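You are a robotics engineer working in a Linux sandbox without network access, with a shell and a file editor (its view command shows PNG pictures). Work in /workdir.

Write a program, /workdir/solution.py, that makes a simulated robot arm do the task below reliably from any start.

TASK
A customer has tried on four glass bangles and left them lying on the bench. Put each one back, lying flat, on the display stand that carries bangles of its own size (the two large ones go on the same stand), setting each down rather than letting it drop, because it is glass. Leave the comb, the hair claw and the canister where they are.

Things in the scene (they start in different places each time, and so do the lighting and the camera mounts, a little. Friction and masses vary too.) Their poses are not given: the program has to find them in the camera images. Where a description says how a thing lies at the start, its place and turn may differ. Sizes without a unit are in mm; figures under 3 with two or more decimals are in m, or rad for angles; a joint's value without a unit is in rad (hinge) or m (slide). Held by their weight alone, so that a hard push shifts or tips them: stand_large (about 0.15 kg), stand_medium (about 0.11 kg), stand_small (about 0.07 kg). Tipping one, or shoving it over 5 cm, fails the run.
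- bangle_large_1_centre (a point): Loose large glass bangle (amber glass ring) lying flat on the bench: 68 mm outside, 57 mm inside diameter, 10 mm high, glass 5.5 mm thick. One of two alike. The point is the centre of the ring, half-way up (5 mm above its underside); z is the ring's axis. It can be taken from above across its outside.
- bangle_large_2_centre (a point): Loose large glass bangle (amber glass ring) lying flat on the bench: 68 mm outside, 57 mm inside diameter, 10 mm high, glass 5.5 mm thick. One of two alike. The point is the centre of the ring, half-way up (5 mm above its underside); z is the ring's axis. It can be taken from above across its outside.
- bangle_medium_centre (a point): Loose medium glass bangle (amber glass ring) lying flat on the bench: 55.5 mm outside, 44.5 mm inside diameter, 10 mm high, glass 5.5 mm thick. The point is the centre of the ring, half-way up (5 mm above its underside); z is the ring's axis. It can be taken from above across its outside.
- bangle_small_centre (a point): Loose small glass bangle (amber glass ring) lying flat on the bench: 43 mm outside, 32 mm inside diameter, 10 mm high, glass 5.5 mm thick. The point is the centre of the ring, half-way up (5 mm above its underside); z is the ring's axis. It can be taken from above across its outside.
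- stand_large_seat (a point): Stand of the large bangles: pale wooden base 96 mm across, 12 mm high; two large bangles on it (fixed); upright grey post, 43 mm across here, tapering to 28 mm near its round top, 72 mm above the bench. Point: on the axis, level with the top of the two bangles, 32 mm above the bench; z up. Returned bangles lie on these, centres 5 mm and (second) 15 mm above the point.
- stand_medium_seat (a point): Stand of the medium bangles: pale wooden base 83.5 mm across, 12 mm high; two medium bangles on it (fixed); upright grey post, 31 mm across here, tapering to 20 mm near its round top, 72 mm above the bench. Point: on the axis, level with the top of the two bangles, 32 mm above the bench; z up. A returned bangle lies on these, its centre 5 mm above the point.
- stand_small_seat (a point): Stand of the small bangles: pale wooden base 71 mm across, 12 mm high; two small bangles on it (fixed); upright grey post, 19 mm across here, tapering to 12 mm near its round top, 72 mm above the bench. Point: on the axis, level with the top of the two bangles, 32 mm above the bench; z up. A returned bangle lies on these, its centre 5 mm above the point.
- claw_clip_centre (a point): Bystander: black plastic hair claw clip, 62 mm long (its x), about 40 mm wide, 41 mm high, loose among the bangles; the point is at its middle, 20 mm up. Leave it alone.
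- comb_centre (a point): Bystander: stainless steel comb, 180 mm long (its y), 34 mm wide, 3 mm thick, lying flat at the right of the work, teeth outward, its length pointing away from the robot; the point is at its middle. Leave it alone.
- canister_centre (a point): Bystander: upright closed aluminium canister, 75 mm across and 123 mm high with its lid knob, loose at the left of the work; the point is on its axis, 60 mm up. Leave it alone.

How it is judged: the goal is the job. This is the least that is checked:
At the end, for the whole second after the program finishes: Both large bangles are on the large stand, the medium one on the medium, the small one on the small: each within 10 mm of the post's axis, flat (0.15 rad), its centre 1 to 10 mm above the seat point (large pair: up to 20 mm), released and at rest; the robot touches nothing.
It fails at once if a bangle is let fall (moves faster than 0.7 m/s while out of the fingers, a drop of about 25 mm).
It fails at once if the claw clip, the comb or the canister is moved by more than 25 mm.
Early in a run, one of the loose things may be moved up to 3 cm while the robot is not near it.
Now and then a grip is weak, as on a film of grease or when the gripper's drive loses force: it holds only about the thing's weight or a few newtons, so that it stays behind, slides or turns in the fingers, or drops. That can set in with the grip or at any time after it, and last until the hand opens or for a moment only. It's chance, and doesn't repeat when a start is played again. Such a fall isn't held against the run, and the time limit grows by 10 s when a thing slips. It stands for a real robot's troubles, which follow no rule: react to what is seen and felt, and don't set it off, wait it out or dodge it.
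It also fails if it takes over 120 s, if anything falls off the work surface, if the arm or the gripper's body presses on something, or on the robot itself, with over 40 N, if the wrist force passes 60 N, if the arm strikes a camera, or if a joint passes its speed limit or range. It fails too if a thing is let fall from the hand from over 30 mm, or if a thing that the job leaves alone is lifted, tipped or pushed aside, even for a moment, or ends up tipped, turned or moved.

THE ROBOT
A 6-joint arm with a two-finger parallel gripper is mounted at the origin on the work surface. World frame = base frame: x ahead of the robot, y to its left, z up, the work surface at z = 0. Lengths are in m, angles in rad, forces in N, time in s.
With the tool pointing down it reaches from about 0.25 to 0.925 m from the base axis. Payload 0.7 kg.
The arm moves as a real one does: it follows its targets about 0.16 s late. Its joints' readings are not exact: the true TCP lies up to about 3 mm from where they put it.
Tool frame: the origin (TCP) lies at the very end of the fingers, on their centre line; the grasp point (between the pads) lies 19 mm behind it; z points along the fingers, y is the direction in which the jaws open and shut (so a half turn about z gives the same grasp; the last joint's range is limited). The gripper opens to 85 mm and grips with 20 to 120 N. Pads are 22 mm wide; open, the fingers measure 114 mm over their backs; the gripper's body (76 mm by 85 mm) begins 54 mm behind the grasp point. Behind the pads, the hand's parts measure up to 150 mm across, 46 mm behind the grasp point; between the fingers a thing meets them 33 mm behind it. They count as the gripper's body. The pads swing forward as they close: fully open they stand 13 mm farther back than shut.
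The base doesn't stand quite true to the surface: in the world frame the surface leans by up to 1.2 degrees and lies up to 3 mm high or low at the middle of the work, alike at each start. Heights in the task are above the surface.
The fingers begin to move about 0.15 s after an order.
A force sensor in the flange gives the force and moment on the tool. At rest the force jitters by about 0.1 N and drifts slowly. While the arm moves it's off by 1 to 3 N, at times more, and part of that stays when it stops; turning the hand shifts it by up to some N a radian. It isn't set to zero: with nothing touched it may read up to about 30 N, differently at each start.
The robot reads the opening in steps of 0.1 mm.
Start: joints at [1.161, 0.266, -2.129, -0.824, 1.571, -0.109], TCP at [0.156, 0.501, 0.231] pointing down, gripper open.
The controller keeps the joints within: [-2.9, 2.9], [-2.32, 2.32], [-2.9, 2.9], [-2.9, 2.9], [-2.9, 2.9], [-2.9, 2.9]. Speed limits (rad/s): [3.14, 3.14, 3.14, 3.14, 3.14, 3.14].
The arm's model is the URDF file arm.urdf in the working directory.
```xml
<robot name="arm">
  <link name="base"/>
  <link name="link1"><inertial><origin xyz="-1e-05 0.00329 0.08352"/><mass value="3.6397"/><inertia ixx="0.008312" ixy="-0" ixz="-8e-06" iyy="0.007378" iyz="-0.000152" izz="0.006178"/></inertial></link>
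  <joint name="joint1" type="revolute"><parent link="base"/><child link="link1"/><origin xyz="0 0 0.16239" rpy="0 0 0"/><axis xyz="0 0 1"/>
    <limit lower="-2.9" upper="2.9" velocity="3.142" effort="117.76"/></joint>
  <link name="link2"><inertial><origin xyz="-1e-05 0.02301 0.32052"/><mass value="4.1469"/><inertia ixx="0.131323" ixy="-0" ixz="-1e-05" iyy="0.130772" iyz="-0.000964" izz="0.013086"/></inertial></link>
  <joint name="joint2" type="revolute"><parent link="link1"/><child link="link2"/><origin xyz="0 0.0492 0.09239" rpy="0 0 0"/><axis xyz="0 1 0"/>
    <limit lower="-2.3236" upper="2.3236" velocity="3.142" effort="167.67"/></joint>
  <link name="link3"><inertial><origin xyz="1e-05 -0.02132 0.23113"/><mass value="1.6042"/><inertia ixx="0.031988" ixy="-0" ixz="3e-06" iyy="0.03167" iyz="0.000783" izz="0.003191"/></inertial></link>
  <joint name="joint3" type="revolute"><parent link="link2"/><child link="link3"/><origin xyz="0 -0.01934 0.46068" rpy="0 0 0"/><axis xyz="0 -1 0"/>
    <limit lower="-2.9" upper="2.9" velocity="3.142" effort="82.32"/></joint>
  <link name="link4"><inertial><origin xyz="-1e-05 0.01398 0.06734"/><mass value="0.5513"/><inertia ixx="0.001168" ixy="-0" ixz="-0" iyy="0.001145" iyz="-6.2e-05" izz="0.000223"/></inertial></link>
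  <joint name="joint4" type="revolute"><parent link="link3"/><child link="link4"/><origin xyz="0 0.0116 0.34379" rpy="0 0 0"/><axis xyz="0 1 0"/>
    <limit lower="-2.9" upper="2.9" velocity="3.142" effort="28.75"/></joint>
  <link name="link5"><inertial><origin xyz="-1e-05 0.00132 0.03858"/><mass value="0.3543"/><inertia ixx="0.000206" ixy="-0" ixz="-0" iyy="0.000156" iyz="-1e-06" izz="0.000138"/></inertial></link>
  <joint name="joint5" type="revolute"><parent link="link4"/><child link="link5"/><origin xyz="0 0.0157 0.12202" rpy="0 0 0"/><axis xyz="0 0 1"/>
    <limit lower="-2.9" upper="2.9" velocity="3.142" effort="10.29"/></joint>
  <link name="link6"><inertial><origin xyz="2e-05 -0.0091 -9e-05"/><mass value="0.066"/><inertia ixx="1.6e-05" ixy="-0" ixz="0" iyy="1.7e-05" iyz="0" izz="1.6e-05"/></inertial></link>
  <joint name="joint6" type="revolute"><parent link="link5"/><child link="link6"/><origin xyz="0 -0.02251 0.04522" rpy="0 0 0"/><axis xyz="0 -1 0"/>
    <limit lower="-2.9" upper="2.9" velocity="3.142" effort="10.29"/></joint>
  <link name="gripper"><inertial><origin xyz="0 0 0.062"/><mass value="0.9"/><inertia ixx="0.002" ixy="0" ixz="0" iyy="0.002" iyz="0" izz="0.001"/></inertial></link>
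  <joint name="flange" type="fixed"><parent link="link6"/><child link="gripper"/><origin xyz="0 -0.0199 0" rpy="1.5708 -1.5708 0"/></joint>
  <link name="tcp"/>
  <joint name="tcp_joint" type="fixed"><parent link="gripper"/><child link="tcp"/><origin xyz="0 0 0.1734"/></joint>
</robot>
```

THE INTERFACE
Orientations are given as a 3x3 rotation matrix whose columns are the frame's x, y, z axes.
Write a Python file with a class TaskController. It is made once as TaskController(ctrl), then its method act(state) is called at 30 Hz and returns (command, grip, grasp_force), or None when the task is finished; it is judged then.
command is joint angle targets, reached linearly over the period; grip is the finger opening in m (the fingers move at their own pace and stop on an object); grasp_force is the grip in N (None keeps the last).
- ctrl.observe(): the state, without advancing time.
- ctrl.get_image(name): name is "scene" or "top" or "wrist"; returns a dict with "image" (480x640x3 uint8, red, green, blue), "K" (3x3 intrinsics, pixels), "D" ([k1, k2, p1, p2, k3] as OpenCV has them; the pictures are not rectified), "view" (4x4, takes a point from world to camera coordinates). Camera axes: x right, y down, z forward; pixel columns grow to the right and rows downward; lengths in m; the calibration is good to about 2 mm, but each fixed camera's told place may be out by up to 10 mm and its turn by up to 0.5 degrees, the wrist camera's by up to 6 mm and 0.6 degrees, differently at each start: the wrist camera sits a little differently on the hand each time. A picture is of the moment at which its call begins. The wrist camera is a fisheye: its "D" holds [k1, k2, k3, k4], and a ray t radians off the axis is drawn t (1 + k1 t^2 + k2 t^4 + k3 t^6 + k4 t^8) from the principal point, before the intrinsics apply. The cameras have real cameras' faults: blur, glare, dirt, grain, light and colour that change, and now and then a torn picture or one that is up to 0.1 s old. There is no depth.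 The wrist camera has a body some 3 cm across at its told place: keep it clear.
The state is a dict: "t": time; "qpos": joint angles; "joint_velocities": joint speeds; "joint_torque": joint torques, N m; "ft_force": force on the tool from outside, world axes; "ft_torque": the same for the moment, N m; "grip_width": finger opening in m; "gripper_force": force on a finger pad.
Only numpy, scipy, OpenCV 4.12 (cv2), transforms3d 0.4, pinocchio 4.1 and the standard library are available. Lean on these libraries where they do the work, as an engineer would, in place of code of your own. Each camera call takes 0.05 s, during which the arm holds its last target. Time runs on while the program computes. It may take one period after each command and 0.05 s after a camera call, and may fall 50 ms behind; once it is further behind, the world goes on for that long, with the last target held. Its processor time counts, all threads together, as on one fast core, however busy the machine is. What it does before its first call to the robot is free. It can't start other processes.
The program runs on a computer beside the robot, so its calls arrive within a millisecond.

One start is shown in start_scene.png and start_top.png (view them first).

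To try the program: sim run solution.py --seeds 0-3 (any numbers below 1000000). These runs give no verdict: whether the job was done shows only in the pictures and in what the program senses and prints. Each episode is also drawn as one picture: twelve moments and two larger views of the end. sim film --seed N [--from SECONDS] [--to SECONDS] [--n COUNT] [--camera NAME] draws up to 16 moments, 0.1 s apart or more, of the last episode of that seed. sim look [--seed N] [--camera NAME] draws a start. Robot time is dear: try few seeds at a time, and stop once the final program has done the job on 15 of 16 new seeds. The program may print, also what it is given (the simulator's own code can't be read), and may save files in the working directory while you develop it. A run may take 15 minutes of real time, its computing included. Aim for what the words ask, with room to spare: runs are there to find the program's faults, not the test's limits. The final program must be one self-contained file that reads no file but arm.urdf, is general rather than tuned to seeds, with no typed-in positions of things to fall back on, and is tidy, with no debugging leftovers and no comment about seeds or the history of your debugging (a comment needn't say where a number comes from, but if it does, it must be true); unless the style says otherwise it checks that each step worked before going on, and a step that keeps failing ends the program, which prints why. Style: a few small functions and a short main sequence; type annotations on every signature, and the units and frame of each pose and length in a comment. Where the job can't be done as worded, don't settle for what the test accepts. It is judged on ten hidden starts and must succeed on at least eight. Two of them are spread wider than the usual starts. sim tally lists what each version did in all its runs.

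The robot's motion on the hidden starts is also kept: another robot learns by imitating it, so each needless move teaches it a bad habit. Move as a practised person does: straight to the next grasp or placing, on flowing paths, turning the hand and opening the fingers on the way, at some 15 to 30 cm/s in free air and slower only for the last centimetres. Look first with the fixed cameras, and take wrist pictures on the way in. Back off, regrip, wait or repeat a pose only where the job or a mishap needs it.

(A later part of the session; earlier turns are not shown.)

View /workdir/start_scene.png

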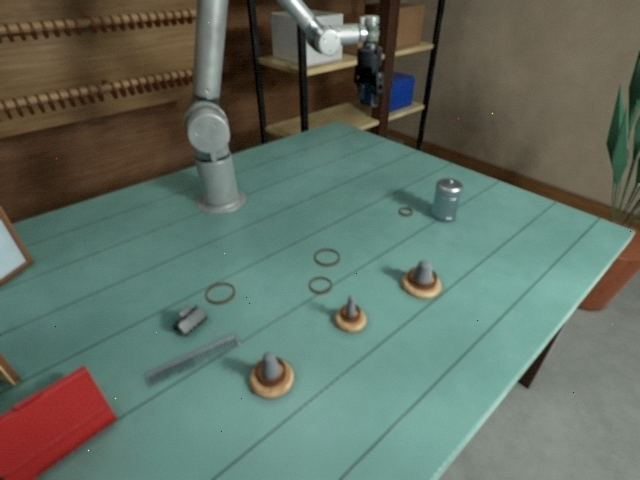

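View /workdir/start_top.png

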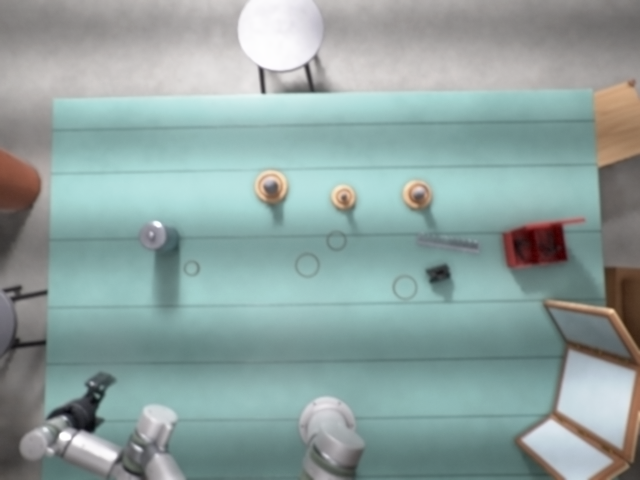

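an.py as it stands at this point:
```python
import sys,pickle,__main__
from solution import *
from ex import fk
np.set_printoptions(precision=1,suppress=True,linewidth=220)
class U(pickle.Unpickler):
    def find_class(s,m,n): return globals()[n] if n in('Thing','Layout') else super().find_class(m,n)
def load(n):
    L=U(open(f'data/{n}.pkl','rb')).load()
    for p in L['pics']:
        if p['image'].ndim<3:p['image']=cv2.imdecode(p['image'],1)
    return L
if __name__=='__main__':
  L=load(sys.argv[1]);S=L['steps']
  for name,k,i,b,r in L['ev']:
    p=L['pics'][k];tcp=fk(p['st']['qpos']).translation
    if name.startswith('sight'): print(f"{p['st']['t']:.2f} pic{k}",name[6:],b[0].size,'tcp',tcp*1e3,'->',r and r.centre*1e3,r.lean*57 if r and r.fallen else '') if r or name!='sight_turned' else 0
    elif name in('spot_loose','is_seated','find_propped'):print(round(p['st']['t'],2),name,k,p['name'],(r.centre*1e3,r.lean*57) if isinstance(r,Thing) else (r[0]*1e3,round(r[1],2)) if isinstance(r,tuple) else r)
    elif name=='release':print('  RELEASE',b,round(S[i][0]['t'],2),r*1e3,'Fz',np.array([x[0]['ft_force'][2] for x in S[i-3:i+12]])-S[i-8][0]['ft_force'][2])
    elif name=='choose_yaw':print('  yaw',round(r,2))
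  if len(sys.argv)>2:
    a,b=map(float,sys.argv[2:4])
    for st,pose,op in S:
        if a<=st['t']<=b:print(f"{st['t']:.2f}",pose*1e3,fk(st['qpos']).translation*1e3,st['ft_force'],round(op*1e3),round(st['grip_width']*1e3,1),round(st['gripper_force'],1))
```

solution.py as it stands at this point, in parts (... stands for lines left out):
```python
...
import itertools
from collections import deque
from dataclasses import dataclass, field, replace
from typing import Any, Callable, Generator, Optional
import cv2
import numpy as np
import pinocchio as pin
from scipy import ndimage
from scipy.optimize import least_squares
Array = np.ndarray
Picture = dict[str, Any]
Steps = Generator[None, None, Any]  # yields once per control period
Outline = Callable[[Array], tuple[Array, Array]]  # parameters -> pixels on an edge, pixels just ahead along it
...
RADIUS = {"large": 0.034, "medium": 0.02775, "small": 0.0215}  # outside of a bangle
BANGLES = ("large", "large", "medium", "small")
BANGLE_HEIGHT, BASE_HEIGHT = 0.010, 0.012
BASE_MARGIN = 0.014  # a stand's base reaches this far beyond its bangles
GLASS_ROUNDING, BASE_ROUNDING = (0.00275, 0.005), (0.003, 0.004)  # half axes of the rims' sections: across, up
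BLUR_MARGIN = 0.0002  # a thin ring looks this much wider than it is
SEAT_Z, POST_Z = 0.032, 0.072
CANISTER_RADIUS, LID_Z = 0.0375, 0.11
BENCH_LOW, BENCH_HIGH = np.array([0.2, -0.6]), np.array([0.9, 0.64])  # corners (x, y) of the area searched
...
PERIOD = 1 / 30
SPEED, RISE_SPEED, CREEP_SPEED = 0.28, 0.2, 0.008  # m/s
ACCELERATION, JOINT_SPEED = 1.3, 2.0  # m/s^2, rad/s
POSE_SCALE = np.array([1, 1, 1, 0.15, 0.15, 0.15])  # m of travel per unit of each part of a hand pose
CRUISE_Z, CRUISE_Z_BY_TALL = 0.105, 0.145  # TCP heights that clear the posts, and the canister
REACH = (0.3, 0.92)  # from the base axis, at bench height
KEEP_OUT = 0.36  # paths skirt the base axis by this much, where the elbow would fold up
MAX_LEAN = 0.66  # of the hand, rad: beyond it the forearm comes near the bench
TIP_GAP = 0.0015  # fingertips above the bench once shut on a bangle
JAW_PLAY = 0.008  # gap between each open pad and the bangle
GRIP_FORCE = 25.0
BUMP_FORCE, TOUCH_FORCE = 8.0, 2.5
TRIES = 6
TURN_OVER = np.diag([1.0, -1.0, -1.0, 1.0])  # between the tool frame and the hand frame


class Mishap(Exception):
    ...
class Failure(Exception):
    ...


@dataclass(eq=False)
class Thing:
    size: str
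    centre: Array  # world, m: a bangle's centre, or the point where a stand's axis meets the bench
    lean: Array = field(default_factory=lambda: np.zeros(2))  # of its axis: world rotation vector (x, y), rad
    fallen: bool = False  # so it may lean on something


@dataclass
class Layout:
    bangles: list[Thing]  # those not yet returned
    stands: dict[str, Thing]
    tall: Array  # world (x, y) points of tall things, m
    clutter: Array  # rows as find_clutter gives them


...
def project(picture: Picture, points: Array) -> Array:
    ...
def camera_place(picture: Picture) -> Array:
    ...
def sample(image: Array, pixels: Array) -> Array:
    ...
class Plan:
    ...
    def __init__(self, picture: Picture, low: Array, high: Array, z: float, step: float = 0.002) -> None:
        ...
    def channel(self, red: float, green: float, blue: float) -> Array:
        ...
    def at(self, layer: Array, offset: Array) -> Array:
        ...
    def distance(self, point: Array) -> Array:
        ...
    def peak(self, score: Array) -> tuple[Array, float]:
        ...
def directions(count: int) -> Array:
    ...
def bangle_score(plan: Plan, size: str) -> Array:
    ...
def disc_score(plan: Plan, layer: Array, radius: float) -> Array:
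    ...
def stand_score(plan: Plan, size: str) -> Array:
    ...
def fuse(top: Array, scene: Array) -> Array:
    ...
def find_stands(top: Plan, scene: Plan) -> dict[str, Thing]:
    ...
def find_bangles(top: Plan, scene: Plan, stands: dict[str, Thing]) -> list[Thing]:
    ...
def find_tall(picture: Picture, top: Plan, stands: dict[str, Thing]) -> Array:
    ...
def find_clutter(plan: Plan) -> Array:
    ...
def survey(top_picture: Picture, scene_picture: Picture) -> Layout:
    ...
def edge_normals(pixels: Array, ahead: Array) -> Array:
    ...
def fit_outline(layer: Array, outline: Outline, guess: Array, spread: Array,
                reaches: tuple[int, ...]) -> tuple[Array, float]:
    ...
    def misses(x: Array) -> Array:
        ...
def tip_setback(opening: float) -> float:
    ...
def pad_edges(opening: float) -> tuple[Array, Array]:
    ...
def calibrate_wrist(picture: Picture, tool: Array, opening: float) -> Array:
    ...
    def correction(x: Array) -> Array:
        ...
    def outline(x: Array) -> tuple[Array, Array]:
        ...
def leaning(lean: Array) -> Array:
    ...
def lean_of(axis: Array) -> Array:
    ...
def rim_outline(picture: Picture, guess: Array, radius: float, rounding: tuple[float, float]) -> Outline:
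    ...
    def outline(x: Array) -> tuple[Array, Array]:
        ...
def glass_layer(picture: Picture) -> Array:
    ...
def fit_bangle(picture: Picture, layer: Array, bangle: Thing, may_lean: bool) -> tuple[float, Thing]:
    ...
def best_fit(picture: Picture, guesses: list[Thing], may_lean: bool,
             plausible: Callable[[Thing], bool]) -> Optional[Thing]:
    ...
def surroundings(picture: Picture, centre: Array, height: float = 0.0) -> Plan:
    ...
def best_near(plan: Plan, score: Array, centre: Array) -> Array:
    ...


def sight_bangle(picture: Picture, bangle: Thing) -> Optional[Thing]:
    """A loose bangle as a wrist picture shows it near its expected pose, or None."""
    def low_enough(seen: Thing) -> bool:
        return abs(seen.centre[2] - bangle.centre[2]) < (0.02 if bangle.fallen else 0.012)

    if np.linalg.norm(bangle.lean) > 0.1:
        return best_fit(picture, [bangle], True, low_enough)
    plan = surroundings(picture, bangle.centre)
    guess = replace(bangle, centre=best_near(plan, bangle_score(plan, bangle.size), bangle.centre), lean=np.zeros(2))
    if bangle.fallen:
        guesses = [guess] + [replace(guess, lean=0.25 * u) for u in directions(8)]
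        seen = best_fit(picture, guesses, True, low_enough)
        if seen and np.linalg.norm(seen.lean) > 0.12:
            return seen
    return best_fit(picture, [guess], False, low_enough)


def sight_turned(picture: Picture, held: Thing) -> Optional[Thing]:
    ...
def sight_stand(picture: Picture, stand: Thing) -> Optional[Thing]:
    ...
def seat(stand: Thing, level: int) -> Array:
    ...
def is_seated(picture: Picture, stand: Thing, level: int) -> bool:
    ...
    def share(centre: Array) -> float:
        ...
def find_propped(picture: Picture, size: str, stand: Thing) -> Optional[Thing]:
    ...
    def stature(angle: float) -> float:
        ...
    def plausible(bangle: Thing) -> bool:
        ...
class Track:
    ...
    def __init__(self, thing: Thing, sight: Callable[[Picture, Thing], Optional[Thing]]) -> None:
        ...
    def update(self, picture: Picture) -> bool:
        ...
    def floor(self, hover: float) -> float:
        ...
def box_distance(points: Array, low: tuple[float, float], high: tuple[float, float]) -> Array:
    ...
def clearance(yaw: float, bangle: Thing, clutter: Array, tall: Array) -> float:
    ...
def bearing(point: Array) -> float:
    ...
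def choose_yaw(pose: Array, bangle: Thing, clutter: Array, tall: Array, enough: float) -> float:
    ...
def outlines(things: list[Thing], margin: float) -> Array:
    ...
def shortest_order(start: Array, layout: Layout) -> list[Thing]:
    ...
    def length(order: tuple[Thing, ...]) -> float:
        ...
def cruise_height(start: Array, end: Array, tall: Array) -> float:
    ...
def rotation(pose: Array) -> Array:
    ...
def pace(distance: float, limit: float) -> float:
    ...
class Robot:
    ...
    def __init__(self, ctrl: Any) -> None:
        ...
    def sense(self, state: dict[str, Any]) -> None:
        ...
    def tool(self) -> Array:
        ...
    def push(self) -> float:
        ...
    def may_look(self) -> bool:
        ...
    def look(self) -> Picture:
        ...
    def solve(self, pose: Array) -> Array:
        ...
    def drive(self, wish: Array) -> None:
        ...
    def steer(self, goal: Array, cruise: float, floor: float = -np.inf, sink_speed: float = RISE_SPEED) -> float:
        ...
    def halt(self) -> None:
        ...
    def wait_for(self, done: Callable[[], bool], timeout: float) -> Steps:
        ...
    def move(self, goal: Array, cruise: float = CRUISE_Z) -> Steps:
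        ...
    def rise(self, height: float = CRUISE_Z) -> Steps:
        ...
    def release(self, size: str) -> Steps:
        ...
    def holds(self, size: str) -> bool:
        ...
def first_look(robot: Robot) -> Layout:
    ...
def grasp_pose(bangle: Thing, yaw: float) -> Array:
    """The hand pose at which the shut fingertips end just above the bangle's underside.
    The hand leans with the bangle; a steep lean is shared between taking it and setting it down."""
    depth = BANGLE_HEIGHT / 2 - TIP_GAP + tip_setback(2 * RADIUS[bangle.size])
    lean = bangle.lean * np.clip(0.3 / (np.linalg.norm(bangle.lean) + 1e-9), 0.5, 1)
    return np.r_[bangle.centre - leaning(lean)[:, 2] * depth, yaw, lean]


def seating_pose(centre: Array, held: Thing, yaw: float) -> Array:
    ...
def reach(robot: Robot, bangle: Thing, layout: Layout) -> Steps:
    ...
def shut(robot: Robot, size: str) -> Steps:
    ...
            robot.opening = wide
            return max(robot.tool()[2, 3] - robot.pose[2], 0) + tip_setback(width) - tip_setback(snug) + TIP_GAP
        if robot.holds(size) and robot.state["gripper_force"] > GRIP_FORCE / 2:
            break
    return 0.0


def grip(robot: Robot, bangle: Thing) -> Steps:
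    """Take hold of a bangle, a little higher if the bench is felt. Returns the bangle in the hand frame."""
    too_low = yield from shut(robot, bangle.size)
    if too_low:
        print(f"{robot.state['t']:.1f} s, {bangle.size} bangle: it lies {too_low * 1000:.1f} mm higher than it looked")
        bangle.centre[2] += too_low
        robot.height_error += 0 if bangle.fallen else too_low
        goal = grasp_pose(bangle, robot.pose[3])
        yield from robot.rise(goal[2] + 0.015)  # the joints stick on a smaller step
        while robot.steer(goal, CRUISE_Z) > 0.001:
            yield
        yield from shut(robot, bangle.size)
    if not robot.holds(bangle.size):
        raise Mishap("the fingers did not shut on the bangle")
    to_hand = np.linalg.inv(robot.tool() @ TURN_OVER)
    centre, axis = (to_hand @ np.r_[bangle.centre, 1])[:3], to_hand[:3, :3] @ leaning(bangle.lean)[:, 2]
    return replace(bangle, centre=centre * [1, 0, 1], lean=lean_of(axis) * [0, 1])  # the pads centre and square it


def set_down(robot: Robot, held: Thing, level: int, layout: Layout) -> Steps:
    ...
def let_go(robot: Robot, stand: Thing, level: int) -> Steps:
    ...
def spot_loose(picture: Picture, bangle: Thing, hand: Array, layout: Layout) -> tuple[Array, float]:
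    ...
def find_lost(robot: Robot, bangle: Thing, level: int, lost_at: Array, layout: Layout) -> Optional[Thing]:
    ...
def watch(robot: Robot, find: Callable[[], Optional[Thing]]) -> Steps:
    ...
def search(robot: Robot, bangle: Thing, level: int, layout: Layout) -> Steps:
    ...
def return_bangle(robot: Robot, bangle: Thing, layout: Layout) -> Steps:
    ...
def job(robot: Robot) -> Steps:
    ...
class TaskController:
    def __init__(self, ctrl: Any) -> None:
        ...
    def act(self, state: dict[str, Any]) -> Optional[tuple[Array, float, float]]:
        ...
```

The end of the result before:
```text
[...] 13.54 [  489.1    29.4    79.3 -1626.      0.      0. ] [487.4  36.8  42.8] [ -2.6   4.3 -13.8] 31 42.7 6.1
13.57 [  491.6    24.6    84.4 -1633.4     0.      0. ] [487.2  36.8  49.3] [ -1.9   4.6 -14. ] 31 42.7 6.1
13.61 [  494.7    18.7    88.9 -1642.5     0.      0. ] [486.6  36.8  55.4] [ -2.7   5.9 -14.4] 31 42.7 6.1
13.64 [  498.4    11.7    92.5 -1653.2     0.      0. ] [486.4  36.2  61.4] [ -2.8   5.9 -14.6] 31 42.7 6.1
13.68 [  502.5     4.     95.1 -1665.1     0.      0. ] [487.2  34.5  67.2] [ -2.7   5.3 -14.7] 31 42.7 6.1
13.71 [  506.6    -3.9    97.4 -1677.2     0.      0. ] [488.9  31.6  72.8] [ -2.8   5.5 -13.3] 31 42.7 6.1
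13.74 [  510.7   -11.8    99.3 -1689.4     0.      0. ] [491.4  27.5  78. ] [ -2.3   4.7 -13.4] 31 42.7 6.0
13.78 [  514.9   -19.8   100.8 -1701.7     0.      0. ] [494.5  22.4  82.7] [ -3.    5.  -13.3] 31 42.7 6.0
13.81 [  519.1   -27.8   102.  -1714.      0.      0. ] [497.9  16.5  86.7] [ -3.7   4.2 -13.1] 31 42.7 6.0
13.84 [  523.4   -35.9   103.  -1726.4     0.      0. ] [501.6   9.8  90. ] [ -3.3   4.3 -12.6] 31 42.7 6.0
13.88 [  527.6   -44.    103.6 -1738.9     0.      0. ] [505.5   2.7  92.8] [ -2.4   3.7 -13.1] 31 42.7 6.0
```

```bash
cd /workdir && cat > t18.py <<'E'
from an import *
truth={'r23113567':[((572.9,303.9),.8+2.38),((485.3,36.7),2.3+3.49),((405,-177.3),5.1+3.05),((575.7,-98.1),2.2+2.7)],
'r23111800':[((547.3,39.6),5.2-1.05),((464.4,-324),7.1+.05),((445.1,-20.2),7.3-.98),((524.6,143.8),4.7-.43)]}
for n,tr in truth.items():
  L=load(n);print(n)
  C=[e[4] for e in L['ev'] if e[0]=='calibrate_wrist'][-1]
  for name,k,i,b,r in L['ev']:
    if name!='sight_bangle' or r is None:continue
    p=L['pics'][k];q=dict(p,view=C@p['view']);T=fk(p['st']['qpos'])
    z=[z for xy,z in tr if np.linalg.norm(r.centre[:2]*1e3-xy)<5][0]
    sh,f=fit_bangle(q,glass_layer(q),r,True)
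    R=T.rotation[:2,:2]@np.diag([1,-1])
    print(r.size,'tcpz',round(T.translation[2]*1e3),'level err',round(r.centre[2]*1e3-z,1),'free err',round(f.centre[2]*1e3-z,1),'lean world',f.lean*57.3,'hand',R.T@f.lean*57.3,round(sh,2))
E
python3 t18.py
```

```text
r23113567
large tcpz 181 level err -0.1 free err 2.1 lean world [-3.1  6.6] hand [-7.2  1.3] 1.0
large tcpz 169 level err -1.6 free err -1.4 lean world [-0.2  3.8] hand [-3.4  1.5] 1.0
large tcpz 158 level err -2.3 free err -2.4 lean world [-0.1  2.4] hand [-2.2  0.9] 1.0
large tcpz 133 level err -2.4 free err -2.8 lean world [0.  2.4] hand [-2.3  0.9] 1.0
large tcpz 106 level err -2.4 free err -2.6 lean world [-0.3  2.2] hand [-2.2  0.4] 1.0
large tcpz 80 level err -2.2 free err -2.7 lean world [-0.   1.9] hand [-1.8  0.6] 1.0
large tcpz 53 level err -2.5 free err -2.7 lean world [-0.1  1.6] hand [-1.6  0.4] 1.0
small tcpz 104 level err -2.3 free err -1.1 lean world [-1.9 -0.5] hand [ 0.7 -1.8] 1.0
small tcpz 104 level err -3.4 free err -3.6 lean world [0.5 1.5] hand [-1.5  0.3] 1.0
small tcpz 102 level err -4.2 free err -4.7 lean world [1.1 1.7] hand [-1.9  0.9] 1.0
small tcpz 88 level err -3.5 free err -4.6 lean world [2.1 2.4] hand [-2.6  1.9] 1.0
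small tcpz 63 level err -3.6 free err -4.3 lean world [1.8 1. ] hand [-1.1  1.8] 1.0
small tcpz 38 level err -3.3 free err -3.4 lean world [0.7 3.1] hand [-3.2  0.6] 1.0
medium tcpz 103 level err -2.3 free err 0.1 lean world [-3.1  0.3] hand [ 1.4 -2.8] 1.0
medium tcpz 104 level err -3.1 free err -2.2 lean world [-1.1  0.9] hand [-0.1 -1.4] 1.0
medium tcpz 104 level err -3.7 free err -2.6 lean world [-1.1  1.4] hand [-0.6 -1.7] 1.0
medium tcpz 102 level err -3.5 free err -3.2 lean world [-0.3  1.4] hand [-1. -1.] 1.0
medium tcpz 80 level err -3.1 free err -2.9 lean world [-0.   0.9] hand [-0.7 -0.5] 1.0
medium tcpz 53 level err -2.8 free err -3.0 lean world [1.1 1.3] hand [-1.6  0.3] 1.0
large tcpz 105 level err -1.3 free err 0.0 lean world [-1.8 -1.8] hand [ 2.2 -1.3] 1.0
large tcpz 105 level err -2.4 free err -2.5 lean world [-0.2  0.4] hand [-0.3 -0.3] 1.0
large tcpz 98 level err -3.2 free err -2.9 lean world [-0.3  1.3] hand [-1.1 -0.7] 1.0
large tcpz 75 level err -2.8 free err -2.6 lean world [-0.4  0.8] hand [-0.6 -0.7] 1.0
large tcpz 48 level err -2.7 free err -2.5 lean world [0.1 1.5] hand [-1.4 -0.3] 1.0
r23111800
medium tcpz 136 level err 1.6 free err 1.8 lean world [1.7 1. ] hand [1.8 0.7] 1.0
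medium tcpz 124 level err 1.0 free err 0.1 lean world [0.1 2.5] hand [0.5 2.5] 1.0
medium tcpz 113 level err 0.9 free err -0.7 lean world [-0.2  3.2] hand [0.1 3.2] 1.0
medium tcpz 93 level err 1.0 free err -1.2 lean world [0.1 4.7] hand [0.5 4.7] 1.0
medium tcpz 66 level err 0.9 free err -1.2 lean world [-0.1  3.9] hand [0.2 3.9] 1.0
medium tcpz 41 level err 1.1 free err -0.9 lean world [-0.6  3.6] hand [-0.3  3.6] 1.0
small tcpz 102 level err -0.2 free err -0.8 lean world [-0.   1.1] hand [-0.6  1. ] 0.91
small tcpz 104 level err 0.1 free err -1.2 lean world [0.2 1.9] hand [-0.8  1.7] 1.0
small tcpz 104 level err 0.0 free err -0.8 lean world [-0.4  1.7] hand [-1.2  1.3] 1.0
small tcpz 100 level err -0.0 free err -2.3 lean world [1.9 4.8] hand [-1.   5.1] 1.0
small tcpz 76 level err 0.1 free err -2.0 lean world [3.1 4.3] hand [0.3 5.3] 1.0
small tcpz 50 level err -0.1 free err -1.6 lean world [1.2 3.5] hand [-0.9  3.5] 1.0
large tcpz 100 level err 0.1 free err 0.5 lean world [-1.2 -0.3] hand [-1.2 -0.3] 1.0
large tcpz 103 level err 0.5 free err -0.2 lean world [-0.8  1. ] hand [-0.8  1. ] 1.0
large tcpz 104 level err 0.4 free err -0.5 lean world [-1.3  1.7] hand [-1.2  1.7] 1.0
large tcpz 93 level err 0.8 free err -0.4 lean world [-0.9  2. ] hand [-0.8  2. ] 1.0
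large tcpz 67 level err 0.9 free err -0.6 lean world [-0.1  3. ] hand [-0.  3.] 1.0
large tcpz 41 level err 1.1 free err -0.2 lean world [-0.7  2.5] hand [-0.7  2.5] 1.0
large tcpz 100 level err -0.1 free err 0.2 lean world [0.7 0.2] hand [ 0.8 -0.1] 1.0
large tcpz 103 level err 0.3 free err -0.4 lean world [0.5 0.9] hand [0.8 0.6] 1.0
large tcpz 104 level err 0.0 free err -0.8 lean world [0. 1.] hand [0.5 0.9] 1.0
large tcpz 104 level err 0.0 free err -0.9 lean world [-0.1  1.4] hand [0.5 1.3] 1.0
large tcpz 93 level err 0.2 free err -1.1 lean world [-0.3  2.5] hand [0.8 2.4] 1.0
large tcpz 67 level err 0.5 free err -1.1 lean world [0.2 3.1] hand [1.5 2.7] 1.0
large tcpz 41 level err 0.6 free err -1.0 lean world [-0.7  3. ] hand [0.6 3. ] 1.0
```

```bash
cd /workdir && cp v12.py solution.py && python3 - <<'E'
s=open('solution.py').read()
def rep(a,b):
    global s
    assert s.count(a)==1,a
    s=s.replace(a,b)
rep("the force sensor tells when a bangle is seated.","the force sensor tells when the fingertips reach the bench and when a bangle is seated.")
rep("""JAW_PLAY = 0.008""","""FEEL_GAP = 0.003  # open fingertips above the bench, as seen, where they start to feel for it
JAW_PLAY = 0.008""")
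rep("""    fallen: bool = False  # so it may lean on something
""","""    fallen: bool = False  # so it may lean on something

    def is_flat(self) -> bool:
        return bool(np.linalg.norm(self.lean) < 0.1)
""")
rep("""    if np.linalg.norm(bangle.lean) > 0.1:
""","""    if not bangle.is_flat():
""")
rep('''    """The hand pose at which the shut fingertips end just above the bangle's underside.
    The hand leans with the bangle; a steep lean is shared between taking it and setting it down."""
    depth = BANGLE_HEIGHT / 2 - TIP_GAP + tip_setback(2 * RADIUS[bangle.size])
''','''    """The hand pose at which the open fingertips are about to touch the bench beside a flat bangle,
    or the shut ones end just above the underside of a leaning one.
    The hand leans with the bangle; a steep lean is shared between taking it and setting it down."""
    gap, play = (FEEL_GAP, JAW_PLAY) if bangle.is_flat() else (TIP_GAP, 0)
    depth = BANGLE_HEIGHT / 2 - gap + tip_setback(2 * (RADIUS[bangle.size] + play))
''')
rep('''def grip(robot: Robot, bangle: Thing) -> Steps:
    """Shut the fingers on a bangle. Returns it in the hand frame."""
    robot.opening = 2 * RADIUS[bangle.size] - 0.012
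    yield from robot.wait_for(lambda: robot.holds(bangle.size) and robot.state["gripper_force"] > GRIP_FORCE / 2, 0.8)
    if not robot.holds(bangle.size):
        raise Mishap("the fingers did not shut on the bangle")
''','''def feel_bench(robot: Robot, bangle: Thing) -> Steps:
    """Creep down until the open fingertips touch the bench beside a flat bangle. Returns their height (world, m).
    The camera's is too rough to shut the fingers by: their tips swing down, and an arm at rest does not give way."""
    while True:
        tips = robot.tool()[2, 3] + tip_setback(robot.state["grip_width"])
        above = tips - (bangle.centre[2] - BANGLE_HEIGHT / 2)
        if above < -0.007 or (above < 0.006 and robot.push() > TOUCH_FORCE):
            return tips
        if robot.push() > BUMP_FORCE:
            robot.halt()
            raise Mishap("the fingers met something above the bench")
        robot.drive(np.array([0, 0, -CREEP_SPEED, 0, 0, 0]))
        yield


def grip(robot: Robot, bangle: Thing) -> Steps:
    """Shut the fingers on a bangle, as soon as their tips will clear the bench. Returns it in the hand frame."""
    goal, width = robot.pose.copy(), 2 * RADIUS[bangle.size]
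    if bangle.is_flat():
        goal[2] = (yield from feel_bench(robot, bangle)) + TIP_GAP - tip_setback(width)
    end = robot.state["t"] + 1.5
    while robot.state["t"] < end and not (robot.holds(bangle.size) and robot.state["gripper_force"] > GRIP_FORCE / 2):
        robot.steer(goal, CRUISE_Z)
        if robot.tool()[2, 3] > goal[2] - 0.002:
            robot.opening = width - 0.012
        yield
    if not robot.holds(bangle.size):
        raise Mishap("the fingers did not shut on the bangle")
''')
open('solution.py','w').write(s)
E
awk 'length>120' solution.py; cat solution.py devtail.py > dev.py; sim run dev.py --seeds 109 | tee run.txt; cat > t19.py <<'E'
from an import *
L=load(sys.argv[1]);S=L['steps']
for i in range(1,len(S)-20):
    if S[i][2]<S[i-1][2]-0.02 and S[i][1][2]<0.02:
        f0=S[i-30][0]['ft_force'];print()
        for st,pose,op in S[i-24:i+14]:
            p=fk(st['qpos']).translation
            print(f"{st['t']:.2f} cmd {pose[2]*1e3:.1f} z {p[2]*1e3:.1f} tip {(p[2]+tip_setback(st['grip_width']))*1e3:.1f}",(p-pose[:3])[:2]*1e3,st['ft_force']-f0,round(op*1e3),round(st['grip_width']*1e3,1),round(st['gripper_force'],1))
E
python3 t19.py $(grep -o 'r[0-9]\{8\}' run.txt); python3 an.py $(grep -o 'r[0-9]\{8\}' run.txt) | grep REL
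```

```text
seed 109: ran (33.84 s, 0.33 s of it while the program computed)
  peaks (forces smoothed over 0.04 s; joint_speed as a share of its limit): {'wrist_N': 26.0, 'joint_speed': 0.27}
  printed:
    32.5 s: all bangles are back
    LOG r23189304
seed 109 drawn, picture: /workdir/pics/film_66_109.png
1 run

4.09 cmd -13.7 z -11.1 tip 1.5 [-2.4 -0.9] [-0.1 -0.1 -0.2] 84 84.0 0.0
4.12 cmd -14.0 z -12.1 tip 0.5 [-2.3 -0.8] [-0.   0.2 -0. ] 84 84.0 0.0
4.16 cmd -14.2 z -12.7 tip -0.1 [-2.  -0.7] [ 0.7 -0.2  0.1] 84 84.0 0.0
4.19 cmd -14.5 z -13.1 tip -0.5 [-1.6 -0.5] [0.4 0.2 0. ] 84 84.0 0.0
4.22 cmd -14.8 z -13.4 tip -0.8 [-1.3 -0.4] [-0.   0.6  0.2] 84 84.0 0.0
4.26 cmd -15.0 z -13.6 tip -1.0 [-1.  -0.2] [-0.3 -0.   0.1] 84 84.0 0.0
4.29 cmd -15.3 z -13.8 tip -1.2 [-0.8 -0.1] [0.1 0.1 0.7] 84 84.0 0.0
4.33 cmd -15.6 z -14.0 tip -1.4 [-0.6 -0.1] [0.  0.5 0.5] 84 84.0 0.0
4.36 cmd -15.8 z -14.3 tip -1.7 [-0.5 -0. ] [-0.2  0.3  0.2] 84 84.0 0.0
4.39 cmd -14.7 z -14.4 tip -1.8 [-0.4  0. ] [-4.6 -2.1  9.5] 84 84.0 4.4
4.42 cmd -12.8 z -14.4 tip -1.8 [-0.4  0. ] [-6.7 -3.  11.6] 84 84.0 5.6
4.46 cmd -11.3 z -14.4 tip -1.8 [-0.3  0. ] [-7.1 -3.1 12.1] 84 84.0 5.7
4.49 cmd -10.2 z -14.4 tip -1.8 [-0.3  0. ] [-7.3 -3.  11.5] 84 84.0 5.7
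4.53 cmd -9.3 z -14.4 tip -1.8 [-0.4  0. ] [-7.1 -3.  11.6] 84 84.0 5.7
4.56 cmd -8.7 z -14.4 tip -1.8 [-0.3  0. ] [-7.6 -3.1 12.1] 84 84.0 5.7
4.59 cmd -8.2 z -14.3 tip -1.7 [-0.4  0. ] [-5.3 -2.7  7. ] 84 84.0 3.2
4.62 cmd -7.9 z -14.2 tip -1.6 [-0.4 -0. ] [0.6 0.7 0.4] 84 84.0 0.0
4.66 cmd -7.8 z -14.0 tip -1.4 [-0.5 -0. ] [ 0.3 -0.1  0.4] 84 84.0 0.0
4.69 cmd -7.6 z -13.5 tip -0.9 [-0.6 -0.1] [-0.1  0.1  0.1] 84 84.0 0.0
4.72 cmd -7.6 z -12.8 tip -0.2 [-0.6 -0.1] [-0.   0.5 -0.1] 84 84.0 0.0
4.76 cmd -7.5 z -12.0 tip 0.6 [-0.4 -0. ] [ 0.1 -0.   0.3] 84 84.0 0.0
4.79 cmd -7.5 z -11.1 tip 1.5 [-0.3  0. ] [0.6 0.5 0. ] 84 84.0 0.0
4.83 cmd -7.5 z -10.4 tip 2.2 [-0. -0.] [0.2 0.4 0.4] 84 84.0 0.0
4.86 cmd -7.5 z -9.7 tip 2.9 [ 0.2 -0.1] [ 0.1  0.3 -0.1] 84 84.0 0.0
4.89 cmd -7.4 z -9.1 tip 3.5 [ 0.4 -0.1] [0.3 0.4 0.2] 56 84.0 0.0
4.92 cmd -7.4 z -8.7 tip 3.9 [ 0.5 -0.1] [0.4 0.6 0.2] 56 84.0 0.0
4.96 cmd -7.4 z -8.3 tip 4.3 [ 0.6 -0.1] [0.2 0.6 0.1] 56 84.0 0.0
4.99 cmd -7.4 z -8.1 tip 4.5 [ 0.6 -0. ] [0.  0.1 0. ] 56 84.0 0.0
5.03 cmd -7.4 z -7.9 tip 4.7 [ 0.7 -0. ] [ 0.3  0.5 -0.1] 56 84.0 0.0
5.06 cmd -7.4 z -7.7 tip 4.4 [ 0.7 -0. ] [ 0.1  0.3 -0.2] 56 82.6 0.0
5.09 cmd -7.4 z -7.5 tip 2.9 [0.7 0. ] [0.2 0.2 0. ] 56 78.4 0.0
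5.12 cmd -7.4 z -7.4 tip 1.5 [0.8 0. ] [0.1 0.3 0. ] 56 74.0 0.0
5.16 cmd -7.4 z -7.4 tip 0.2 [0.8 0. ] [-0.2  0.4  0.7] 56 69.4 0.3
5.19 cmd -6.0 z -6.8 tip 0.1 [1.1 0.1] [2.2 1.5 6.9] 56 67.0 27.3
5.22 cmd -3.1 z -6.6 tip 0.2 [1.1 0.1] [ 0.4  0.7 -0.1] 56 66.9 28.0
5.26 cmd 1.2 z -6.7 tip 0.2 [1.  0.1] [ 0.4  0.6 -0.5] 56 66.9 28.0
5.29 cmd 7.0 z -6.6 tip 0.2 [0.8 0. ] [ 0.5  0.3 -1.3] 56 66.9 28.0
5.33 cmd 13.7 z -6.1 tip 0.7 [ 0.7 -0. ] [-0.2  0.2 -1.6] 56 66.9 28.0

11.44 cmd -2.1 z 9.4 tip 14.2 [-1.  -2.3] [ 0.1 -0.2 -0.9] 59 59.0 0.0
11.47 cmd -2.8 z 6.7 tip 11.5 [-1.5 -1.9] [-0.  -0.2 -0.2] 59 59.0 0.0
11.51 cmd -3.4 z 4.2 tip 9.1 [-1.9 -1.5] [-0.1 -0.2 -1.1] 59 59.0 0.0
11.54 cmd -3.7 z 2.1 tip 7.0 [-2.  -1.2] [-0.3 -0.3 -0.5] 59 59.0 0.0
11.57 cmd -4.2 z 0.5 tip 5.4 [-1.8 -1. ] [-0.3  0.2 -0.6] 59 59.0 0.0
11.61 cmd -4.5 z -0.8 tip 4.1 [-1.6 -0.8] [-0.2 -0.6 -1.1] 59 59.0 0.0
11.64 cmd -4.8 z -1.8 tip 3.1 [-1.4 -0.6] [-0.2 -0.1 -0.8] 59 59.0 0.0
11.68 cmd -5.0 z -2.6 tip 2.3 [-1.1 -0.4] [-0.8 -0.6 -0.6] 59 59.0 0.0
11.71 cmd -5.3 z -3.2 tip 1.7 [-0.9 -0.3] [-0.5 -0.4 -0.5] 59 59.0 0.0
11.74 cmd -5.6 z -3.6 tip 1.2 [-0.7 -0.2] [-0.5 -0.1 -0.6] 59 59.0 0.0
11.78 cmd -4.4 z -4.0 tip 0.9 [-0.6 -0.2] [-3.2 -0.8  6.3] 59 59.0 3.6
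11.81 cmd -3.0 z -4.0 tip 0.8 [-0.5 -0.2] [-10.4  -1.7  16.8] 59 59.0 8.6
11.84 cmd -2.0 z -4.1 tip 0.8 [-0.4 -0.1] [-12.4  -1.9  19.3] 59 59.0 9.7
11.88 cmd -1.2 z -4.0 tip 0.8 [-0.4 -0.1] [-12.4  -2.1  18.7] 59 59.0 9.6
11.91 cmd -0.6 z -4.1 tip 0.8 [-0.4 -0.1] [-12.5  -2.1  18.9] 59 59.0 9.5
11.94 cmd -0.2 z -4.0 tip 0.8 [-0.4 -0.1] [-12.1  -2.2  18.4] 59 59.0 9.3
11.97 cmd 0.0 z -4.0 tip 0.9 [-0.5 -0.1] [-9.2 -2.2 10.7] 59 59.0 5.6
12.01 cmd 0.2 z -3.9 tip 1.0 [-0.6 -0.1] [-2.1 -1.5  1.3] 59 59.0 1.0
12.04 cmd 0.3 z -3.7 tip 1.1 [-0.6 -0.1] [-0.8 -0.4 -0.5] 59 59.0 0.0
12.07 cmd 0.4 z -3.5 tip 1.4 [-0.7 -0.1] [-0.6 -0.6 -0.8] 59 59.0 0.0
12.11 cmd 0.4 z -3.1 tip 1.7 [-0.7 -0.1] [-0.8 -0.4 -0.6] 59 59.0 0.0
12.14 cmd 0.4 z -2.7 tip 2.2 [-0.7 -0.1] [-1.  -0.2 -0.6] 59 59.0 0.0
12.18 cmd 0.4 z -2.2 tip 2.6 [-0.6 -0.1] [-0.9 -0.3 -0.8] 59 59.0 0.0
12.21 cmd 0.4 z -1.8 tip 3.1 [-0.4 -0.1] [-0.3 -0.4 -0.5] 59 59.0 0.0
12.24 cmd 0.4 z -1.3 tip 3.5 [-0.3 -0.1] [-0.5  0.2 -0.6] 31 59.0 0.0
12.28 cmd 0.4 z -1.0 tip 3.9 [-0.2 -0.1] [-0.7 -0.1 -0.7] 31 59.0 0.0
12.31 cmd 0.5 z -0.7 tip 4.2 [-0.1 -0.1] [-0.7 -0.1 -0.7] 31 59.0 0.0
12.34 cmd 0.5 z -0.4 tip 4.4 [-0.  -0.1] [-0.5 -0.1 -0.7] 31 59.0 0.0
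12.38 cmd 0.5 z -0.2 tip 4.6 [ 0.1 -0.1] [-0.7 -0.1 -0.6] 31 59.0 0.0
12.41 cmd 0.5 z -0.1 tip 4.5 [ 0.1 -0.1] [-0.3  0.2 -0.6] 31 57.7 0.0
12.44 cmd 0.5 z 0.1 tip 3.7 [ 0.1 -0.1] [-0.7 -0.3 -0.5] 31 53.1 0.0
12.47 cmd 0.5 z 0.2 tip 2.9 [ 0.2 -0.1] [-0.5 -0.1 -0.6] 31 48.3 0.0
12.51 cmd 0.5 z 0.2 tip 2.2 [ 0.2 -0.1] [-0.1  0.1 -0.7] 31 43.3 0.3
12.54 cmd 1.9 z 0.5 tip 2.2 [ 0.4 -0.1] [ 0.2 -0.7  4.8] 31 41.8 24.8
12.57 cmd 4.8 z 0.6 tip 2.4 [0.4 0. ] [-0.2  0.4 -0.6] 31 41.8 25.4
12.61 cmd 9.1 z 0.6 tip 2.3 [0.3 0.1] [-0.5  0.1 -0.9] 31 41.8 25.4
12.64 cmd 14.9 z 0.7 tip 2.5 [0.1 0.2] [-0.2  0.1 -1.4] 31 41.8 25.4
12.68 cmd 21.6 z 1.3 tip 3.1 [0.  0.2] [-0.3  0.1 -2. ] 31 41.8 25.4

19.06 cmd -4.0 z 4.7 tip 12.9 [-2.5  0.2] [ 0.2 -0.3 -0.4] 72 71.5 0.0
19.09 cmd -4.6 z 2.7 tip 10.8 [-2.4  0.2] [ 0.6 -0.5 -0.4] 72 71.5 0.0
19.12 cmd -4.9 z 1.0 tip 9.1 [-2.1  0.1] [ 0.1 -0.7 -0.3] 72 71.5 0.0
19.16 cmd -5.1 z -0.4 tip 7.8 [-1.7  0.1] [ 0.6 -0.7 -0.4] 72 71.5 0.0
19.19 cmd -5.4 z -1.5 tip 6.6 [-1.4  0.1] [ 0.9 -0.6 -0.5] 72 71.5 0.0
19.23 cmd -5.7 z -2.4 tip 5.7 [-1.2  0.1] [ 0.8 -0.7  0.1] 72 71.5 0.0
19.26 cmd -5.9 z -3.1 tip 5.0 [-0.9  0.1] [ 0.9 -0.7 -0.1] 72 71.5 0.0
19.29 cmd -6.2 z -3.7 tip 4.5 [-0.7  0.1] [ 0.3 -0.5 -0.5] 72 71.5 0.0
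19.32 cmd -6.5 z -4.2 tip 4.0 [-0.6  0.1] [ 0.5 -0.2  0.1] 72 71.5 0.0
19.36 cmd -6.7 z -4.6 tip 3.6 [-0.4  0.1] [ 0.5 -0.4 -0.2] 72 71.5 0.0
19.39 cmd -7.0 z -4.9 tip 3.3 [-0.3  0.1] [-0.2 -0.1  1.5] 72 71.5 0.7
19.43 cmd -5.8 z -5.0 tip 3.2 [-0.2  0. ] [-5.5  2.8 14.7] 72 71.6 7.3
19.46 cmd -4.1 z -5.1 tip 3.1 [-0.2 -0. ] [-9.4  5.3 21.5] 72 71.6 10.7
19.49 cmd -2.8 z -5.1 tip 3.1 [-0.1 -0. ] [-11.2   5.9  23.7] 72 71.6 11.9
19.52 cmd -1.8 z -5.1 tip 3.1 [-0.1 -0. ] [-11.5   5.5  23.4] 72 71.6 11.7
19.56 cmd -1.0 z -5.1 tip 3.1 [-0.1 -0. ] [-11.    5.7  23.4] 72 71.6 11.6
19.59 cmd -0.5 z -5.0 tip 3.2 [-0.1 -0. ] [-10.3   4.3  16.5] 72 71.6 8.3
19.62 cmd -0.1 z -4.9 tip 3.3 [-0.3  0.1] [-3.   0.5  4.1] 72 71.6 2.1
19.66 cmd 0.2 z -4.7 tip 3.5 [-0.3  0.1] [ 0.1 -0.1 -0.1] 72 71.5 0.0
19.69 cmd 0.3 z -4.2 tip 3.9 [-0.4  0.1] [ 0.2 -0.  -0.2] 72 71.5 0.0
19.73 cmd 0.4 z -3.7 tip 4.5 [-0.3  0.1] [ 0.2 -0.1 -0.1] 72 71.5 0.0
19.76 cmd 0.5 z -3.0 tip 5.1 [-0.2  0.1] [-0.  -0.3 -0.5] 72 71.5 0.0
19.79 cmd 0.5 z -2.4 tip 5.8 [-0.1 -0. ] [-0.1 -0.3 -0.9] 72 71.5 0.0
19.82 cmd 0.5 z -1.8 tip 6.4 [ 0.  -0.1] [ 0.3 -0.5 -0.5] 72 71.5 0.0
19.86 cmd 0.6 z -1.3 tip 6.9 [ 0.2 -0.2] [ 0.3 -0.1 -0.6] 44 71.5 0.0
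19.89 cmd 0.6 z -0.8 tip 7.3 [ 0.3 -0.3] [ 0.4  0.1 -0.4] 44 71.5 0.0
19.93 cmd 0.6 z -0.5 tip 7.7 [ 0.4 -0.3] [ 0.4  0.2 -0.4] 44 71.5 0.0
19.96 cmd 0.6 z -0.2 tip 7.9 [ 0.5 -0.3] [ 0.3 -0.1 -0.5] 44 71.5 0.0
19.99 cmd 0.6 z -0.0 tip 8.1 [ 0.5 -0.4] [ 0.2  0.2 -0.4] 44 71.5 0.0
20.02 cmd 0.6 z 0.1 tip 7.9 [ 0.6 -0.4] [ 0.1 -0.1 -0.6] 44 70.1 0.0
20.06 cmd 0.6 z 0.2 tip 6.8 [ 0.6 -0.4] [ 0.3 -0.1 -0.8] 44 65.8 0.0
20.09 cmd 0.6 z 0.3 tip 5.7 [ 0.6 -0.4] [ 0.3  0.  -0.5] 44 61.0 0.0
20.12 cmd 0.6 z 0.4 tip 4.6 [ 0.6 -0.4] [-0.3  0.7  0.1] 44 56.0 0.6
20.16 cmd 2.0 z 0.7 tip 4.6 [ 0.8 -0.6] [-0.8  0.6  8.5] 44 54.5 24.4
20.19 cmd 4.9 z 0.9 tip 4.8 [ 0.9 -0.6] [ 0.2 -0.2  0.5] 44 54.4 26.1
20.23 cmd 9.2 z 0.9 tip 4.8 [ 0.8 -0.6] [ 0.1 -0.4 -0.1] 44 54.4 26.3
20.26 cmd 15.0 z 1.0 tip 4.9 [ 0.7 -0.5] [ 0.  -0.6 -1. ] 44 54.4 26.4
20.29 cmd 21.7 z 1.5 tip 5.4 [ 0.5 -0.4] [ 0.2 -0.  -1.3] 44 54.4 26.4

26.62 cmd -11.5 z -4.5 tip 8.1 [-2.4 -0.1] [-0.1  0.6 -0.2] 84 84.0 0.0
26.66 cmd -11.9 z -6.5 tip 6.1 [-2.1 -0.2] [-0.3  0.5 -0.1] 84 84.0 0.0
26.69 cmd -12.5 z -8.1 tip 4.5 [-1.8 -0.3] [-0.   0.2 -0.3] 84 84.0 0.0
26.73 cmd -12.8 z -9.3 tip 3.3 [-1.6 -0.3] [-0.1  0.4 -0.7] 84 84.0 0.0
26.76 cmd -13.0 z -10.3 tip 2.3 [-1.3 -0.3] [-0.   0.6 -0.3] 84 84.0 0.0
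26.79 cmd -13.3 z -11.0 tip 1.6 [-1.1 -0.4] [-0.1  0.6 -0.6] 84 84.0 0.0
26.82 cmd -13.6 z -11.6 tip 1.0 [-0.8 -0.4] [ 0.2  0.2 -0.7] 84 84.0 0.0
26.86 cmd -13.8 z -12.0 tip 0.6 [-0.7 -0.5] [ 0.3  0.2 -0.6] 84 84.0 0.0
26.89 cmd -14.1 z -12.3 tip 0.3 [-0.5 -0.5] [ 0.1  0.4 -0.3] 84 84.0 0.0
26.93 cmd -14.4 z -12.6 tip -0.0 [-0.4 -0.6] [-0.6  0.6  1.2] 84 84.0 0.7
26.96 cmd -13.2 z -12.7 tip -0.1 [-0.3 -0.6] [-6.3  1.9 12.3] 84 84.0 6.0
26.99 cmd -11.3 z -12.7 tip -0.1 [-0.3 -0.6] [-9.1  2.5 14.3] 84 84.0 7.2
27.02 cmd -9.8 z -12.7 tip -0.1 [-0.3 -0.6] [-9.3  2.5 14.7] 84 84.0 7.4
27.06 cmd -8.6 z -12.7 tip -0.1 [-0.3 -0.6] [-9.2  2.8 15.1] 84 84.0 7.4
27.09 cmd -7.7 z -12.7 tip -0.1 [-0.3 -0.6] [-9.4  2.7 15. ] 84 84.0 7.4
27.12 cmd -7.0 z -12.7 tip -0.1 [-0.3 -0.6] [-9.6  2.5 14.1] 84 84.0 7.1
27.16 cmd -6.6 z -12.6 tip -0.0 [-0.3 -0.6] [-4.6  1.3  3.8] 84 84.0 2.2
27.19 cmd -6.3 z -12.4 tip 0.2 [-0.4 -0.6] [-0.1  0.1 -0.4] 84 84.0 0.0
27.23 cmd -6.1 z -12.0 tip 0.6 [-0.4 -0.6] [ 0.1  0.  -0.5] 84 84.0 0.0
27.26 cmd -6.0 z -11.4 tip 1.2 [-0.5 -0.5] [ 0.1  0.6 -0.6] 84 84.0 0.0
27.29 cmd -5.9 z -10.6 tip 2.0 [-0.4 -0.6] [ 0.2  0.7 -0.7] 84 84.0 0.0
27.32 cmd -5.8 z -9.8 tip 2.8 [-0.2 -0.6] [-0.2  0.7 -0.2] 84 84.0 0.0
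27.36 cmd -5.8 z -9.0 tip 3.6 [-0.  -0.7] [-0.1  0.8 -0.2] 84 84.0 0.0
27.39 cmd -5.8 z -8.2 tip 4.4 [ 0.1 -0.7] [ 0.2  0.4 -0.3] 84 84.0 0.0
27.43 cmd -5.8 z -7.6 tip 5.0 [ 0.3 -0.8] [-0.1  0.8 -0.3] 56 84.0 0.0
27.46 cmd -5.8 z -7.1 tip 5.5 [ 0.4 -0.8] [-0.   0.8 -0.2] 56 84.0 0.0
27.49 cmd -5.8 z -6.8 tip 5.8 [ 0.5 -0.8] [ 0.3  0.7 -0.1] 56 84.0 0.0
27.52 cmd -5.8 z -6.5 tip 6.1 [ 0.6 -0.8] [0.4 0.7 0.2] 56 84.0 0.0
27.56 cmd -5.8 z -6.2 tip 6.4 [ 0.6 -0.8] [ 0.3  0.6 -0.3] 56 84.0 0.0
27.59 cmd -5.8 z -6.0 tip 6.0 [ 0.7 -0.9] [ 0.4  0.3 -0.9] 56 82.6 0.0
27.62 cmd -5.8 z -5.9 tip 4.6 [ 0.7 -0.9] [ 0.3  0.6 -0.1] 56 78.4 0.0
27.66 cmd -5.8 z -5.8 tip 3.2 [ 0.8 -0.8] [ 0.3  0.3 -0.5] 56 74.0 0.0
27.69 cmd -5.8 z -5.7 tip 1.8 [ 0.8 -0.8] [-0.2  0.7 -0.5] 56 69.4 0.0
27.73 cmd -4.3 z -5.2 tip 1.6 [ 1.1 -0.9] [2.1 0.1 6.5] 56 66.9 27.5
27.76 cmd -1.4 z -5.0 tip 1.8 [ 1.1 -0.9] [ 0.9  0.4 -0.5] 56 66.9 28.1
27.79 cmd 2.9 z -5.1 tip 1.8 [ 1.  -0.9] [ 0.4  0.4 -0.8] 56 66.9 28.1
27.82 cmd 8.7 z -5.0 tip 1.8 [ 0.8 -0.8] [ 0.5  0.5 -1.3] 56 66.9 28.1
27.86 cmd 15.4 z -4.5 tip 2.4 [ 0.7 -0.8] [ 0.4  0.6 -1.6] 56 66.9 28.1
  RELEASE large 8.82 [679.7 129.6  24.2] Fz [ 0.1 -0.3  2.   2.8  4.6  4.9  4.9  4.9 -0.3  0.7 -0.3  0.3  0.1  0.6  0.2]
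  RELEASE small 16.21 [ 648.7 -257.4   30.7] Fz [ 0.1  1.2  2.6  3.2  4.3  4.9  4.7  4.7  0.2  0.9 -0.3  0.5  0.4  0.7  0.6]
  RELEASE medium 24.12 [729.9   8.1  26.2] Fz [-0.7 -0.6  1.7  3.1  3.6  4.   4.2  3.8 -0.5 -0.2 -1.2 -0.1 -0.2  0.1 -0.9]
  RELEASE large 31.48 [679.8 129.5  34. ] Fz [-0.1 -0.2  0.3  2.9  4.   4.4  3.7  4.1  0.2  0.7 -0.5  0.3  0.2  0.6  0.5]
```

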